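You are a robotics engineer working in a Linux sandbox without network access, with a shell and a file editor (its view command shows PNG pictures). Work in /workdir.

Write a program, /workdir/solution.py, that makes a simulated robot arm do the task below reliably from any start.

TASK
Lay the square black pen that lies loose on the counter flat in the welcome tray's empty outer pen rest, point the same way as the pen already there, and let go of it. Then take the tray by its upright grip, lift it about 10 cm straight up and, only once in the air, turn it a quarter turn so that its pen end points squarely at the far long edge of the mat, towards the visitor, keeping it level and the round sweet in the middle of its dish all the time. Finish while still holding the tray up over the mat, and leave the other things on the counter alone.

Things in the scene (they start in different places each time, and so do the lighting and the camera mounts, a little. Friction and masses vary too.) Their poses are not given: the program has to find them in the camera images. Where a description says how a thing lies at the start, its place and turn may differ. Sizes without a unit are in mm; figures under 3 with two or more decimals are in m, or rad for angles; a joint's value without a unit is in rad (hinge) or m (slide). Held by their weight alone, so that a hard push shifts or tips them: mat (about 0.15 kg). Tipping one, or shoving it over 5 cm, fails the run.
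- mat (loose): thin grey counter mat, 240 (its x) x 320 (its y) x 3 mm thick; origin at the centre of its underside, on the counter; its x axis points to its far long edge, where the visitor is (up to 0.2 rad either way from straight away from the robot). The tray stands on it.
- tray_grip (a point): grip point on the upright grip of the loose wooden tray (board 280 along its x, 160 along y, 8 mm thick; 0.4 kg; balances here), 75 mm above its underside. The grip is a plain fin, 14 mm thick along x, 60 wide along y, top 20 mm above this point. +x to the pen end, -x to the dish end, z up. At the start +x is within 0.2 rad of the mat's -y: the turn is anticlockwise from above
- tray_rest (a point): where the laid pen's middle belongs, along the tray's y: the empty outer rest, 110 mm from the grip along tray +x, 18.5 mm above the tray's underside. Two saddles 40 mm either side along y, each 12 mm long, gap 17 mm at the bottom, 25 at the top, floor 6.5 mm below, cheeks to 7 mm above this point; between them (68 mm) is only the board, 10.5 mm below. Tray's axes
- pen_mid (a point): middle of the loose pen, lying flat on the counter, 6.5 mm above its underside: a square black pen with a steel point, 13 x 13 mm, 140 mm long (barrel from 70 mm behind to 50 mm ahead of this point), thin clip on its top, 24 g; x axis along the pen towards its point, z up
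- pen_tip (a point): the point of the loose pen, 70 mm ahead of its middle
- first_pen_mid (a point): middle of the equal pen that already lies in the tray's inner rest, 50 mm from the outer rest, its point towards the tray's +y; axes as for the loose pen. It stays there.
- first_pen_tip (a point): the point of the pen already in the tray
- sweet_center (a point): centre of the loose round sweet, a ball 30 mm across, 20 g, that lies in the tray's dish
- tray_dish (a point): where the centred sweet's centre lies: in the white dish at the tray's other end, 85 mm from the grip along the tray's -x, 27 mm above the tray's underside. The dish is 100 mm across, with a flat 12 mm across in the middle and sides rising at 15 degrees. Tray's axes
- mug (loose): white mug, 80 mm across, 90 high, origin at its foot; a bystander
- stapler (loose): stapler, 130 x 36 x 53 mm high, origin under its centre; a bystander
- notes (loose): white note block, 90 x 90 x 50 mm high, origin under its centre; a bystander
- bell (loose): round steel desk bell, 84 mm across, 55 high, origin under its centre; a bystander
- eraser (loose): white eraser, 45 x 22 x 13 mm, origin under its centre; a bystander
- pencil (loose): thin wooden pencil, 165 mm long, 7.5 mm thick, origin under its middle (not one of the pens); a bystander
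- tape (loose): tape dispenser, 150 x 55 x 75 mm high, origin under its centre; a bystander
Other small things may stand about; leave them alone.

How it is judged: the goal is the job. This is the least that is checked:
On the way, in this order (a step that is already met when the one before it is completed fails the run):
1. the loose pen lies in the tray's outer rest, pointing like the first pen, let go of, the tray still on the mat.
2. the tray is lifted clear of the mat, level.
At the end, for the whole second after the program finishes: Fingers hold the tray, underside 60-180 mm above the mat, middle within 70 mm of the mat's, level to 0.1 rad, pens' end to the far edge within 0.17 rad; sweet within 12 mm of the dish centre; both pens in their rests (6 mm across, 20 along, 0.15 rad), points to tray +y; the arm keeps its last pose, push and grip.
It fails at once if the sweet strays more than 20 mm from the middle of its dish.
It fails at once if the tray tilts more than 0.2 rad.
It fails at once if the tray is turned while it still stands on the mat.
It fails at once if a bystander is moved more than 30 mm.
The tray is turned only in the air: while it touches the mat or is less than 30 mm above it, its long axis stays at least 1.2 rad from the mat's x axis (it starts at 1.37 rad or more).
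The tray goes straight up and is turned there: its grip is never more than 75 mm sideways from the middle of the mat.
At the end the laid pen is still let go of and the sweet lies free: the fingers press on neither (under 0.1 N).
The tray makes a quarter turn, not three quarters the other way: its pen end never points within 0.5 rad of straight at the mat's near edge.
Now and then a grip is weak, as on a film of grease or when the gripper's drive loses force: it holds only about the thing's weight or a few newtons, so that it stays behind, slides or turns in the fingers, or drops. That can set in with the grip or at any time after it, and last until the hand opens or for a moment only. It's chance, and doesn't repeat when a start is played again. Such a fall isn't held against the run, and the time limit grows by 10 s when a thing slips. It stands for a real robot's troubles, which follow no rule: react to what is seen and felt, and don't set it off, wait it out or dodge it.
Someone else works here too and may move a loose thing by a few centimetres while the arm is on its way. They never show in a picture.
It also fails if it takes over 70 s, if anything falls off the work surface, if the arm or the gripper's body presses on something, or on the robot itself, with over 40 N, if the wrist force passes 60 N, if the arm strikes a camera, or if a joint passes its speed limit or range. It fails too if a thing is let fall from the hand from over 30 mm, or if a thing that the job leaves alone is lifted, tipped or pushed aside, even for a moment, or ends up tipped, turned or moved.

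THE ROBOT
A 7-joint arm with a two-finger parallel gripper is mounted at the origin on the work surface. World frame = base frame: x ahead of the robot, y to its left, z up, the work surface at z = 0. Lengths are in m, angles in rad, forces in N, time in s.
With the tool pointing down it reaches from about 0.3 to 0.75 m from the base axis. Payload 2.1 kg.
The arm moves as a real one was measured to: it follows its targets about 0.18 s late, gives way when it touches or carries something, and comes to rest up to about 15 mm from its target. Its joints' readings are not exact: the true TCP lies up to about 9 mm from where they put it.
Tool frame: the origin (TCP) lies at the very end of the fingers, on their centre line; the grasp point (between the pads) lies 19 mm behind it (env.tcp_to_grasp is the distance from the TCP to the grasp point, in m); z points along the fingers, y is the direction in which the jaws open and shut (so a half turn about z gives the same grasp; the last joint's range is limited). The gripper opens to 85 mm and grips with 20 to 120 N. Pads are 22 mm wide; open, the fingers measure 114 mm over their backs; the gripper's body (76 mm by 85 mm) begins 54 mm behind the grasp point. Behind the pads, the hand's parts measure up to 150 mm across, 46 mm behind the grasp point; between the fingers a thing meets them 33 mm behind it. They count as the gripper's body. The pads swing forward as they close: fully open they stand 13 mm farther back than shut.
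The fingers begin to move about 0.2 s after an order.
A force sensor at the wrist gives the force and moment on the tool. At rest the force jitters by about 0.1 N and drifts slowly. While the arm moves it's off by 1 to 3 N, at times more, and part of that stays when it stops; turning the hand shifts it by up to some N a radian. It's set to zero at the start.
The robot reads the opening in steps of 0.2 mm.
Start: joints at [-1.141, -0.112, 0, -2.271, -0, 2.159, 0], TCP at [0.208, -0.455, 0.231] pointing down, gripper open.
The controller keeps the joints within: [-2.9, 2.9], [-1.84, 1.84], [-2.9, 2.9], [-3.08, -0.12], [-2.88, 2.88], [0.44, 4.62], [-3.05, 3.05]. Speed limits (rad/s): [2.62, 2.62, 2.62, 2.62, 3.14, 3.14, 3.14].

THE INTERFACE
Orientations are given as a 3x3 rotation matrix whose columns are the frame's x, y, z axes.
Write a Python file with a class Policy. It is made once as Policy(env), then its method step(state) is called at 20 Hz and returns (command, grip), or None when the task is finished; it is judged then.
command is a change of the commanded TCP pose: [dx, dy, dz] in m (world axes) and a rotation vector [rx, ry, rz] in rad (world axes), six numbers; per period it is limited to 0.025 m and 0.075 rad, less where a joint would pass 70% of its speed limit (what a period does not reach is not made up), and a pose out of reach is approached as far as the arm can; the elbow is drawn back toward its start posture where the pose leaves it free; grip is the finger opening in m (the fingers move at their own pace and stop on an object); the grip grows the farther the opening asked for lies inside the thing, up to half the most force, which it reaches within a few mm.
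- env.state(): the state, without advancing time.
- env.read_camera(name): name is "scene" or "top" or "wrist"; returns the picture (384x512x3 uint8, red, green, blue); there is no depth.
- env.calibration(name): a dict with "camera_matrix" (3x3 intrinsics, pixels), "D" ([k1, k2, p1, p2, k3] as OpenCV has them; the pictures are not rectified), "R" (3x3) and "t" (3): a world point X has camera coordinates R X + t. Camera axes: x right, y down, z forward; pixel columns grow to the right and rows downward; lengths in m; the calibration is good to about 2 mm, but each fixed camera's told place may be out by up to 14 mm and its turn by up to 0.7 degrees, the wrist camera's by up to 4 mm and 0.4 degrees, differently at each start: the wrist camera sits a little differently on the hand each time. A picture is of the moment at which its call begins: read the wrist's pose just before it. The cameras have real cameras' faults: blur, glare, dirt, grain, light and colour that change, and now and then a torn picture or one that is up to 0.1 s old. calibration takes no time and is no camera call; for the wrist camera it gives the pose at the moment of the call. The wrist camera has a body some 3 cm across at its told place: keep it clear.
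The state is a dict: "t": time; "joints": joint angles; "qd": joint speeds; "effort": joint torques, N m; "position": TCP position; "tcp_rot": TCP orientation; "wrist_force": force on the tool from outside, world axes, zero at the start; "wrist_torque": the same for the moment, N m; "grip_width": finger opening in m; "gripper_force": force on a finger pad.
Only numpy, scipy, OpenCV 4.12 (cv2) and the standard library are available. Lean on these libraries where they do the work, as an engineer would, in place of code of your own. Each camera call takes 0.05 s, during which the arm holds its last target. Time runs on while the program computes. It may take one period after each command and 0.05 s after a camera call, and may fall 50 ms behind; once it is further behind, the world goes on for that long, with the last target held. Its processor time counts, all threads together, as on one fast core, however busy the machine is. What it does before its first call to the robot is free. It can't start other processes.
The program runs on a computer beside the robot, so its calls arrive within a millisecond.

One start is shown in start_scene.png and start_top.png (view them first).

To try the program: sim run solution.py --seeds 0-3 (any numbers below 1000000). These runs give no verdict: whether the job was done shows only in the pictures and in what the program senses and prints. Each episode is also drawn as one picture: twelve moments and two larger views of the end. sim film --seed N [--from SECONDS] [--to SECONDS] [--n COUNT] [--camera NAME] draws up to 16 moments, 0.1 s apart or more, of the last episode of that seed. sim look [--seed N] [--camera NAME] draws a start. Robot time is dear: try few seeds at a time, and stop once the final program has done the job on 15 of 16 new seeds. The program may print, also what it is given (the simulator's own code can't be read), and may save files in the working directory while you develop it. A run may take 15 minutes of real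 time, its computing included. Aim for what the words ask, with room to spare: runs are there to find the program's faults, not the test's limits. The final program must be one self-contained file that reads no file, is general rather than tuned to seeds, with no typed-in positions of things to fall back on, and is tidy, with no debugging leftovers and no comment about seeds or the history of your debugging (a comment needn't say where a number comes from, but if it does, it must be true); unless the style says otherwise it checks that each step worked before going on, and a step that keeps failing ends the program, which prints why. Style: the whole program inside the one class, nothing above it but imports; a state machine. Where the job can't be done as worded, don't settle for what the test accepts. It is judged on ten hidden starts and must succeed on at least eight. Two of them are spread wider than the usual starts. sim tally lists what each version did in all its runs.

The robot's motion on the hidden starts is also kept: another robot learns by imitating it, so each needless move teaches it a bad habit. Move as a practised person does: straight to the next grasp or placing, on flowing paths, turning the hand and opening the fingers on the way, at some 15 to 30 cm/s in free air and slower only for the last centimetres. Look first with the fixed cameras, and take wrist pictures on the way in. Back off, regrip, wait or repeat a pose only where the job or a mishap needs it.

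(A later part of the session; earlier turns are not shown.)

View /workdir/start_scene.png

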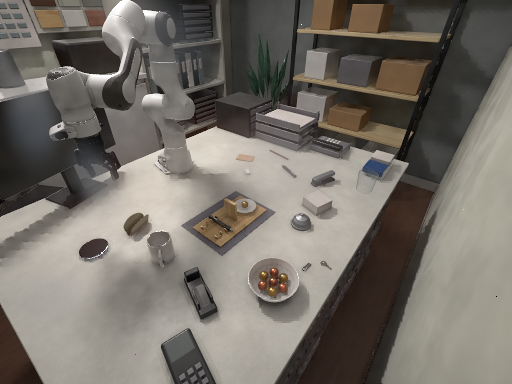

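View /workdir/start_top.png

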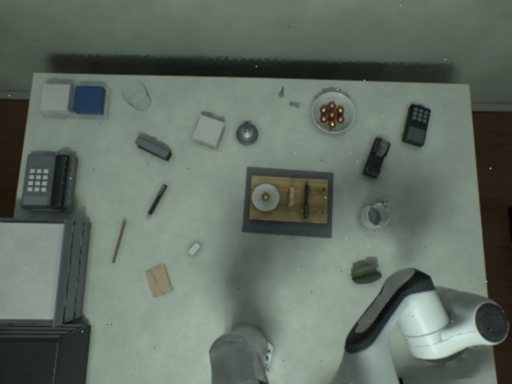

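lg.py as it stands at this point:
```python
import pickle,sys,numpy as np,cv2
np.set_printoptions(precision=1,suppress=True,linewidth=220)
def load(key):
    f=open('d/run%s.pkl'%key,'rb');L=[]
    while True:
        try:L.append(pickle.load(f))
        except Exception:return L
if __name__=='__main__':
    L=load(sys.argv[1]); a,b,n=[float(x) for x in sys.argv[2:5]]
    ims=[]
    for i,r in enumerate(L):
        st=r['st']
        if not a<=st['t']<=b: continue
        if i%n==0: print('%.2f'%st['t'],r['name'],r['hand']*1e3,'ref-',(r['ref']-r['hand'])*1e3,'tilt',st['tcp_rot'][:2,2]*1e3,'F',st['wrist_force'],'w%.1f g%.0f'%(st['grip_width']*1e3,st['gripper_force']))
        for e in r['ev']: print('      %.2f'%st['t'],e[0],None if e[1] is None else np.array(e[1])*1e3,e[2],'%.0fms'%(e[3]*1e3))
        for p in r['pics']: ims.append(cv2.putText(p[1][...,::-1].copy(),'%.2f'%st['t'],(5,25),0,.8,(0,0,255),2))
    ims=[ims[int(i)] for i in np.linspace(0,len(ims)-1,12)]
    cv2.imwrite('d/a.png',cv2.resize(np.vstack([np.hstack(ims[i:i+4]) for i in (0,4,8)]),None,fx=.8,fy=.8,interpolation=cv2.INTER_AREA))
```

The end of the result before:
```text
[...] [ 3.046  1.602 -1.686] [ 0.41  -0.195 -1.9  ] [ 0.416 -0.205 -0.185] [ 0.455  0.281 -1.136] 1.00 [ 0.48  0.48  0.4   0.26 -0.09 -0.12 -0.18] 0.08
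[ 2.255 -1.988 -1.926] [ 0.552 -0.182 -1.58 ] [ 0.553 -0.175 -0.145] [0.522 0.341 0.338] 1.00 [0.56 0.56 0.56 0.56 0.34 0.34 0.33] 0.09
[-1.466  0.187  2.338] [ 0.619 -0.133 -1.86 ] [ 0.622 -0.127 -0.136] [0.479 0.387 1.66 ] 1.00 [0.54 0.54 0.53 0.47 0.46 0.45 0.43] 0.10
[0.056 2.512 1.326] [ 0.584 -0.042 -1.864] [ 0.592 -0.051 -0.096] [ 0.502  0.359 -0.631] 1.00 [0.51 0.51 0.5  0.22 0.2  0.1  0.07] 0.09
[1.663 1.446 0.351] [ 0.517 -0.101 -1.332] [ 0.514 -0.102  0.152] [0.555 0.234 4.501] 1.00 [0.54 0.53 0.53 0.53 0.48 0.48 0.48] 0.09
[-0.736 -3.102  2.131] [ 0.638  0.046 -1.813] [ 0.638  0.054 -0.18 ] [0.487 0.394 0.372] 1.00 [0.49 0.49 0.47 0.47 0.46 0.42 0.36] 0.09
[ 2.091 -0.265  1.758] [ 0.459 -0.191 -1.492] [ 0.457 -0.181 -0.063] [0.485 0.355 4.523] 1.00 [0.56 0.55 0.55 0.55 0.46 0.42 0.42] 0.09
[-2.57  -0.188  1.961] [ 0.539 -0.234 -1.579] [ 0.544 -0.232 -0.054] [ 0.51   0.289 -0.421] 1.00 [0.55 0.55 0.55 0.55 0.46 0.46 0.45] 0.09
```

```bash
cd /workdir; python3 mkdev.py; sim run dev.py --seeds 0-2 | tee o.txt; python3 lg.py $(grep -m1 KEY o.txt | awk '{print $2}') 2.5 40 3
```

View /workdir/d/a.png

```text
seed 0: ran (14.94 s, 0.19 s of it while the program computed)
  peaks (forces smoothed over 0.04 s; joint_speed as a share of its limit): {'wrist_N': 16.42, 'joint_speed': 0.28}
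  printed:
    KEY 31421
    4.5 s: the fingers met something above the pen; trying again
    7.7 s: the fingers met something above the pen; trying again
    10.6 s: the fingers met something above the pen; trying again
    13.6 s: giving up: the fingers met something above the pen
    survey@0.0 reach_pen@0.0 seek_pen@4.5 reach_pen@5.8 seek_pen@7.7 reach_pen@8.9 seek_pen@10.6 reach_pen@11.9 end@13.6
seed 1: ran (30.77 s, 0.37 s of it while the program computed)
  peaks (forces smoothed over 0.04 s; joint_speed as a share of its limit): {'wrist_N': 11.27, 'joint_speed': 0.56}
  printed:
    KEY 71150
    8.6 s: the pen does not lie in its rest; trying again
    11.9 s: the pen is not under the hand; trying again
    18.4 s: the fingers met something above the pen; trying again
    22.3 s: the fingers met something above the pen; trying again
    25.6 s: the fingers met something above the pen; trying again
    29.4 s: giving up: the fingers met something above the pen
    survey@0.0 reach_pen@0.0 grasp_pen@5.7 carry_pen@6.2 seat_pen@6.2 reach_tray@6.5 seek_pen@8.6 survey@11.9 reach_pen@11.9 seek_pen@18.4 reach_pen@19.5 seek_pen@22.3 reach_pen@23.5 seek_pen@25.6 reach_pen@26.8 end@29.4
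seed 2: ran (46.95 s, 0.3 s of it while the program computed)
  peaks (forces smoothed over 0.04 s; joint_speed as a share of its limit): {'wrist_N': 4.75, 'joint_speed': 0.32}; upsets: ['pen was moved 19 mm at 3.6 s']
  printed:
    KEY 01257
    9.2 s: the pen does not lie in its rest; trying again
    13.8 s: the pen is not under the hand; trying again
    21.5 s: the pen does not lie in its rest; trying again
    25.8 s: the pen is not under the hand; trying again
    33.6 s: the pen does not lie in its rest; trying again
    37.9 s: the pen is not under the hand; trying again
    45.6 s: giving up: the pen does not lie in its rest
    survey@0.0 reach_pen@0.0 grasp_pen@6.7 carry_pen@7.2 seat_pen@7.2 reach_tray@7.5 seek_pen@9.2 survey@13.8 reach_pen@13.8 grasp_pen@18.7 carry_pen@19.2 seat_pen@19.2 reach_tray@19.5 seek_pen@21.5 survey@25.8 reach_pen@25.8 grasp_pen@30.7 carry_pen@31.3 seat_pen@31.3 reach_tray@31.6 seek_pen@33.6 survey@37.9 reach_pen@37.9 grasp_pen@42.8 carry_pen@43.3 seat_pen@43.3 reach_tray@43.6 end@45.6
seed 0 drawn, picture: /workdir/pics/film_24_0.png
seed 1 drawn, picture: /workdir/pics/film_24_1.png
seed 2 drawn, picture: /workdir/pics/film_24_2.png
3 run
2.50 reach_pen [ 438.    88.6  205.9 -354. ] ref- [ 2.7 67.1 -2.9 41.2] tilt [  6.9 -21.1] F [-1.  -0.2  0. ] w36.0 g0
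      2.55 locate_pen None [0.5 0.5 0.6 0.  0.6 0.7 0.  0. ] 29ms
2.70 reach_pen [ 434.5  141.8  207.3 -314.6] ref- [  0.6  62.  -19.3  39.8] tilt [ 11.6 -15.1] F [-0.8  1.1 -0.3] w36.0 g0
      2.75 locate_pen [ 425.2  251.1    7.8 -265.5    0. ] [0.9 0.  1.  1.  1.  1.  1.  1. ] 20ms
2.90 reach_pen [ 428.6  188.9  198.2 -284.4] ref- [ -0.5  43.1 -38.8  17.5] tilt [ 9.6 -2.8] F [-0.4  0.4  0.6] w36.0 g0
      2.95 locate_pen [ 425.8  252.     7.8 -255.5    0. ] [1.  0.3 1.  1.  1.  1.  1.  1. ] 24ms
3.10 reach_pen [ 422.4  222.6  173.  -267.8] ref- [  1.8  23.7 -47.8   6.4] tilt [ 7.  -2.4] F [-0.6  1.5  0.2] w36.0 g0
      3.15 locate_pen [ 426.1  252.9    7.7 -250.8    0. ] [1. 1. 1. 1. 1. 1. 1. 1.] 28ms
3.30 reach_pen [ 420.9  241.5  140.5 -259.6] ref- [  2.3  10.1 -50.6   3.3] tilt [ 3.2 -2.4] F [-0.7  0.1 -0.4] w36.0 g0
      3.35 locate_pen [ 426.   253.7    7.7 -248.1    0. ] [0.9 1.  0.7 1.  1.  1.  1.  1. ] 28ms
3.50 reach_pen [ 421.5  250.5  105.3 -255.4] ref- [  1.6   2.8 -50.2   3.8] tilt [-1.4 -0.4] F [-0.4  0.5 -0.7] w36.0 g0
      3.55 locate_pen [ 425.4  254.2    8.1 -248.7    0. ] [1. 1. 1. 1. 1. 1. 1. 1.] 24ms
3.70 reach_pen [ 422.5  252.9   69.6 -252.9] ref- [  0.7   1.4 -43.5   3.9] tilt [-4.7  1.2] F [-0.7 -0.3 -0.1] w36.0 g0
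      3.75 locate_pen [ 424.8  254.8    8.1 -245.7    0. ] [1. 1. 1. 1. 1. 1. 1. 1.] 29ms
3.90 reach_pen [ 420.8  253.4   36.8 -251.3] ref- [  1.7   1.4 -25.8   3. ] tilt [-8.   3.1] F [-0.6 -0.4 -1.1] w36.0 g0
      3.95 locate_pen [ 424.7  253.9   -2.9 -245.9    0. ] [0.9 1.  0.  1.  1.  1.  0.  1. ] 20ms
4.10 reach_pen [ 418.8  254.6   15.4 -250.6] ref- [ 3.2  0.3 -9.   4.4] tilt [-10.4   4.2] F [-0.8 -0.3 -0.5] w36.0 g0
      4.15 locate_pen [ 424.9  253.3   -5.4 -247.5    0. ] [0.9 1.  0.  1.  1.  1.  0.  1. ] 23ms
4.30 reach_pen [ 420.   256.1    7.5 -248.9] ref- [  1.9  -1.5 -10.1   3. ] tilt [-6.6  2.9] F [-0.7 -0.  -0. ] w36.0 g0
      4.35 locate_pen [ 424.8  252.6   -8.5 -247.7    0. ] [0.9 1.  0.  1.  1.  1.  0.  1. ] 24ms
4.50 reach_pen [ 422.2  256.     2.5 -247.3] ref- [ -0.3  -1.8 -10.2  -0. ] tilt [ 1. -0.] F [-0.6  0.   0.1] w36.0 g0
      4.55 locate_pen [ 424.7  252.6   -8.5 -248.3    0. ] [0.9 1.  0.  1.  1.  1.  0.  1. ] 28ms
4.70 seek_pen [ 422.5  256.     1.8 -243.1] ref- [-0.6 -2.2 23.6 -4.3] tilt [ 5.4 -4.9] F [-5.5 -2.7  5.3] w36.0 g2
4.85 seek_pen [ 425.4  256.8    6.  -251.5] ref- [-3.5 -3.  55.5  4.1] tilt [10.2 -1.8] F [-0.9 -0.4 -1.4] w36.0 g0
5.00 seek_pen [ 430.1  256.9   26.4 -269.7] ref- [-8.2 -3.  76.4 22.2] tilt [10.8 -1.1] F [-0.2 -0.6 -1.4] w36.0 g0
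5.15 seek_pen [ 433.1  257.6   65.9 -273.3] ref- [-9.6 -4.4 70.1 25.8] tilt [ 9.9 -2.7] F [-1.7 -0.3 -1.3] w36.0 g0
5.30 seek_pen [ 432.8  255.3  110.1 -267.3] ref- [-8.3 -2.5 49.9 19.9] tilt [13.2 -6.1] F [ 0.  -0.3  0.4] w36.0 g0
5.45 seek_pen [ 428.7  252.   143.8 -258.2] ref- [-4.   0.6 31.8 10.7] tilt [14.6 -8.8] F [-0.9 -0.2  1.1] w36.0 g0
5.60 seek_pen [ 423.4  250.8  164.  -249.6] ref- [ 1.4  1.8 20.2  2.1] tilt [11.6 -9.6] F [-1.1 -0.1  0.8] w36.0 g0
5.75 seek_pen [ 420.8  250.4  174.9 -244.9] ref- [ 4.   2.2 13.2 -2.5] tilt [ 6.7 -8.2] F [-0.8 -0.3  0.5] w36.0 g0
      5.80 locate_pen [ 427.2  252.7    6.6 -245.7    0. ] [1. 1. 1. 1. 1. 1. 1. 1.] 136ms
6.03 reach_pen [ 421.9  250.3  181.8 -243.3] ref- [  2.4   3.  -12.1  -3.4] tilt [ 0.5 -4.2] F [-0.6  0.   0.3] w36.0 g0
      6.03 locate_pen [ 427.   252.7    7.4 -247.7    0. ] [1. 1. 1. 1. 1. 1. 1. 1.] 20ms
6.22 reach_pen [ 421.1  250.9  179.1 -241.9] ref- [  3.    2.6 -41.4  -5.4] tilt [-4.3 -4.3] F [-1.2 -0.6  1.6] w36.0 g0
      6.22 locate_pen [ 426.9  252.7    7.5 -246.4    0. ] [1. 1. 1. 1. 1. 1. 1. 1.] 24ms
6.42 reach_pen [ 421.8  254.8  155.3 -239.9] ref- [  2.2  -1.3 -69.4  -7.3] tilt [-12.3   5.1] F [-1.3 -0.   1.3] w36.0 g0
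      6.42 locate_pen [ 426.6  254.1    1.3 -248.4    0. ] [1. 1. 1. 1. 1. 1. 1. 1.] 27ms
6.62 reach_pen [ 422.1  257.1  108.5 -239.7] ref- [  1.8  -3.3 -60.8  -7.9] tilt [-19.8  20.1] F [-1.1  0.1  0.9] w36.0 g0
      6.62 locate_pen [ 425.7  253.8    8.  -247.7    0. ] [1. 1. 1. 1. 1. 1. 1. 1.] 28ms
6.83 reach_pen [ 422.5  254.4   60.2 -230.5] ref- [  1.    0.1 -38.8 -17.2] tilt [-21.5  15.9] F [-0.1 -0.5  0.1] w36.0 g0
      6.83 locate_pen [ 425.   254.6    8.4 -245.7    0. ] [1. 1. 1. 1. 1. 1. 1. 1.] 28ms
7.03 reach_pen [ 422.3  253.8   27.9 -233.7] ref- [  0.3   1.1 -18.7 -14.1] tilt [-14.7   7. ] F [-0.7 -0.4 -0.2] w36.0 g0
      7.03 locate_pen [ 423.7  255.     6.2 -261.7    0. ] [0.5 0.3 0.2 1.  1.  1.  0.  0. ] 24ms
7.22 reach_pen [ 421.3  255.1   11.7 -240.5] ref- [ 0.8  0.2 -6.9 -7.2] tilt [-6.4  1.2] F [-0.8  0.1 -0.2] w36.0 g0
      7.22 locate_pen [ 424.8  253.3   -5.3 -247.9    0. ] [0.9 1.  0.  1.  1.  1.  0.  1. ] 24ms
7.42 reach_pen [ 421.3  256.2    6.6 -246.6] ref- [ 0.6 -1.3 -5.7 -1.4] tilt [ 0.1 -1. ] F [-0.9  0.1 -0. ] w36.0 g0
      7.42 locate_pen [ 425.   252.9   -6.4 -248.1    0. ] [0.9 1.  0.  1.  1.  1.  0.3 1. ] 20ms
7.62 reach_pen [ 422.1  255.8    4.5 -249.5] ref- [ -0.2  -1.8 -11.5   1.5] tilt [ 3.8 -1.7] F [-0.8  0.2  0.2] w36.0 g0
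      7.62 locate_pen [ 424.9  252.5   -8.5 -247.2    0. ] [0.9 1.  0.  1.  1.  1.  0.  1. ] 28ms
7.83 seek_pen [ 422.7  255.4    2.  -250. ] ref- [-0.7 -1.6 23.6  2.1] tilt [ 6.7 -1.1] F [-2.5 -1.1  2.3] w36.0 g1
7.97 seek_pen [ 424.4  255.6    6.7 -250.3] ref- [-2.5 -1.9 54.9  2.3] tilt [11.1 -0.7] F [-1.1 -0.2 -1.2] w36.0 g0
8.12 seek_pen [ 427.1  253.7   27.4 -256.2] ref- [-5.1  0.  75.5  8.2] tilt [13.3 -8.7] F [-1.2  0.1 -1.2] w36.0 g0
8.28 seek_pen [ 429.6  251.9   67.  -268.2] ref- [-6.   1.4 69.2 20.3] tilt [ 14.6 -14.1] F [-0.2  0.  -0.5] w36.0 g0
8.43 seek_pen [ 429.4  251.1  111.3 -268.9] ref- [-4.9  1.9 48.7 20.9] tilt [ 16.6 -12.5] F [-0.6 -0.3  1.2] w36.0 g0
8.57 seek_pen [ 426.1  250.5  145.2 -262.8] ref- [-1.3  2.4 30.4 14.9] tilt [15.6 -8.6] F [-0.6 -0.4  0.3] w36.0 g0
8.72 seek_pen [ 422.2  250.8  165.3 -255.2] ref- [ 2.7  2.1 18.9  7.3] tilt [10.8 -5.8] F [-0.4 -0.1  0.9] w36.0 g0
8.88 reach_pen [ 420.4  251.7  175.8 -249.2] ref- [ 4.3  1.4 10.6  1.5] tilt [ 5.  -4.3] F [-1.  -0.2 -0. ] w36.0 g0
      8.88 locate_pen [ 427.2  252.8    5.9 -247.3    0. ] [1. 1. 1. 1. 1. 1. 1. 1.] 144ms
      9.09 locate_pen [ 427.3  252.8    6.8 -245.7    0. ] [1. 1. 1. 1. 1. 1. 1. 1.] 24ms
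9.19 reach_pen [ 421.3  252.1  181.1 -245.1] ref- [  3.1   1.4 -28.   -0.9] tilt [-1.1 -2.6] F [-0.9 -0.5  0.1] w36.0 g0
      9.29 locate_pen [ 427.   252.7    7.  -247.8    0. ] [1. 1. 1. 1. 1. 1. 1. 1.] 32ms
9.39 reach_pen [ 421.8  253.1  169.5 -243.4] ref- [  2.4   0.4 -56.7  -3.2] tilt [-6.1 -2.4] F [-1.3 -0.1  0.9] w36.0 g0
      9.49 locate_pen [ 426.5  253.1    7.5 -249.2    0. ] [1. 1. 1. 1. 1. 1. 1. 1.] 24ms
9.59 reach_pen [ 423.9  255.5  133.2 -244. ] ref- [  0.3  -2.  -70.9  -3.6] tilt [-8.8  3.8] F [ 0.4 -0.3  0.8] w36.0 g0
      9.69 locate_pen [ 425.8  253.8    8.1 -249.2    0. ] [1. 1. 1. 1. 1. 1. 1. 1.] 24ms
9.79 reach_pen [ 423.1  256.2   80.5 -247.2] ref- [  0.6  -2.5 -51.1  -1.7] tilt [-14.7  10.7] F [-1.   0.3 -0.6] w36.0 g0
      9.89 locate_pen [ 425.   254.7    9.  -246.9    0. ] [0.8 1.  1.  1.  1.  1.  1.  0.7] 20ms
9.99 reach_pen [ 421.7  256.1   37.9 -250.7] ref- [  1.3  -1.7 -25.6   1.5] tilt [-19.2  14.5] F [-1.   0.9 -1.2] w36.0 g0
      10.09 locate_pen [ 424.7  253.3   -5.1 -246.9    0. ] [1.  1.  0.2 1.  1.  1.  0.  1. ] 21ms
10.19 reach_pen [ 421.6  255.4   15.5 -243.2] ref- [ 0.7 -0.9 -9.4 -4.1] tilt [-14.1  12.6] F [-0.8  0.5 -0.3] w36.0 g0
      10.29 locate_pen [ 424.7  253.5   -4.2 -246.1    0. ] [0.9 1.  0.  1.  1.  1.  0.  1. ] 28ms
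10.39 reach_pen [ 422.5  254.9    7.7 -231.1] ref- [ -0.6  -0.6 -10.3 -15.9] tilt [-5.6  7.9] F [-0.7  0.1 -0.3] w36.0 g0
      10.49 locate_pen [ 424.6  253.4   -5.7 -246.3    0. ] [0.9 1.  0.  1.  1.  1.  0.  1. ] 28ms
10.59 reach_pen [ 423.3  254.7    3.4 -230.8] ref- [ -1.6  -0.6 -10.8 -15.7] tilt [1.4 4. ] F [-0.5  0.   0.5] w36.0 g0
10.74 seek_pen [ 423.5  255.     1.9 -234.7] ref- [ -1.7  -0.9  13.7 -11.6] tilt [5.  2.9] F [-3.  -2.   3.8] w36.0 g2
10.89 seek_pen [ 424.1  255.5    3.4 -239.2] ref- [-2.4 -1.4 42.3 -7.2] tilt [7.4 3.1] F [-0.5 -0.2 -0.5] w36.0 g0
11.04 seek_pen [ 425.2  255.7   16.6 -241.1] ref- [-3.4 -1.6 71.  -5.3] tilt [7.1 0.9] F [-0.5 -0.4 -1.4] w36.0 g0
11.19 seek_pen [ 426.6  255.1   50.5 -241.4] ref- [-3.9 -1.2 74.2 -5. ] tilt [ 6.8 -4.5] F [-1.3  0.5 -1.2] w36.0 g0
11.34 seek_pen [ 427.2  253.7   95.6 -242.3] ref- [-3.  -0.2 56.4 -4.1] tilt [11.8 -8. ] F [-0.8  0.2  0.2] w36.0 g0
11.49 seek_pen [ 425.7  251.4  134.6 -243.7] ref- [-1.2  2.  36.  -2.6] tilt [ 17.2 -10. ] F [-0.9  0.3 -0.1] w36.0 g0
11.64 seek_pen [ 423.2  249.2  159.6 -246. ] ref- [ 1.4  4.1 22.1 -0.3] tilt [ 17.5 -12. ] F [-0.9 -0.6  1.6] w36.0 g0
11.79 seek_pen [ 421.5  249.   173.1 -251.2] ref- [ 3.2  4.4 13.9  4.8] tilt [ 12.3 -11. ] F [-0.9 -0.3  0.3] w36.0 g0
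      11.89 locate_pen [ 427.2  252.8    6.4 -248.6    0. ] [1. 1. 1. 1. 1. 1. 1. 1.] 123ms
12.04 reach_pen [ 422.1  251.1  181.9 -258.6] ref- [ 2.3  2.4 -5.  10.4] tilt [ 3.5 -7.5] F [-0.7 -0.1  0.2] w36.0 g0
      12.09 locate_pen [ 427.1  252.8    7.1 -247.1    0. ] [1. 1. 1. 1. 1. 1. 1. 1.] 26ms
12.24 reach_pen [ 421.6  251.8  181.4 -261.2] ref- [  2.6   1.8 -35.2  13.9] tilt [-0.6 -6.1] F [-0.8  0.   0.4] w36.0 g0
      12.29 locate_pen [ 427.   252.8    7.3 -247.7    0. ] [1. 1. 1. 1. 1. 1. 1. 1.] 27ms
12.44 reach_pen [ 422.3  253.8  163.  -262.1] ref- [  1.8  -0.3 -64.3  14.7] tilt [-7.1 -5.7] F [-1.3  0.4  0.9] w36.0 g0
      12.49 locate_pen [ 426.6  253.1    7.5 -249.5    0. ] [1. 1. 1. 1. 1. 1. 1. 1.] 24ms
12.64 reach_pen [ 423.8  255.7  120.5 -258.2] ref- [  0.2  -2.2 -67.9  10.5] tilt [-8.4 -1.6] F [-1.1  0.3  0.4] w36.0 g0
      12.69 locate_pen [ 425.7  253.9    7.8 -248.5    0. ] [1. 1. 1. 1. 1. 1. 1. 1.] 24ms
12.84 reach_pen [ 422.9  255.3   68.  -252.1] ref- [  0.8  -1.5 -44.    3.7] tilt [-11.9   0.5] F [-1.4  0.  -0.7] w36.0 g0
      12.89 locate_pen [ 425.   254.8    8.7 -244.9    0. ] [0.2 1.  1.  1.  1.  1.  1.  0.3] 20ms
13.04 reach_pen [ 422.2  254.7   30.6 -249.3] ref- [  0.7  -0.2 -20.6   0.9] tilt [-12.5   1.9] F [-0.4 -0.3 -0.4] w36.0 g0
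      13.09 locate_pen [ 424.7  253.7   -2.8 -245.9    0. ] [0.9 1.  0.  1.  1.  1.  0.  1. ] 20ms
13.24 reach_pen [ 422.1  255.    12.6 -249.2] ref- [ 0.1 -0.4 -7.4  3. ] tilt [-8.4  5. ] F [-0.8 -0.1 -0.5] w36.0 g0
      13.29 locate_pen [ 424.7  253.2   -5.4 -247.4    0. ] [0.9 1.  0.  1.  1.  1.  0.  1. ] 24ms
13.44 reach_pen [ 422.5  255.8    6.9 -248. ] ref- [ -0.6  -1.3 -10.3   2.1] tilt [-3.8  7.1] F [-1.   0.2  0.2] w36.0 g0
      13.49 locate_pen [ 424.7  252.8   -7.2 -247.5    0. ] [1. 1. 0. 1. 1. 1. 0. 1.] 24ms
13.64 end [ 422.6  256.2    1.8 -246.8] ref- [-0.8 -2.1  2.  -0.3] tilt [-0.6  8. ] F [-4.5 -2.2 20.2] w36.0 g12
```

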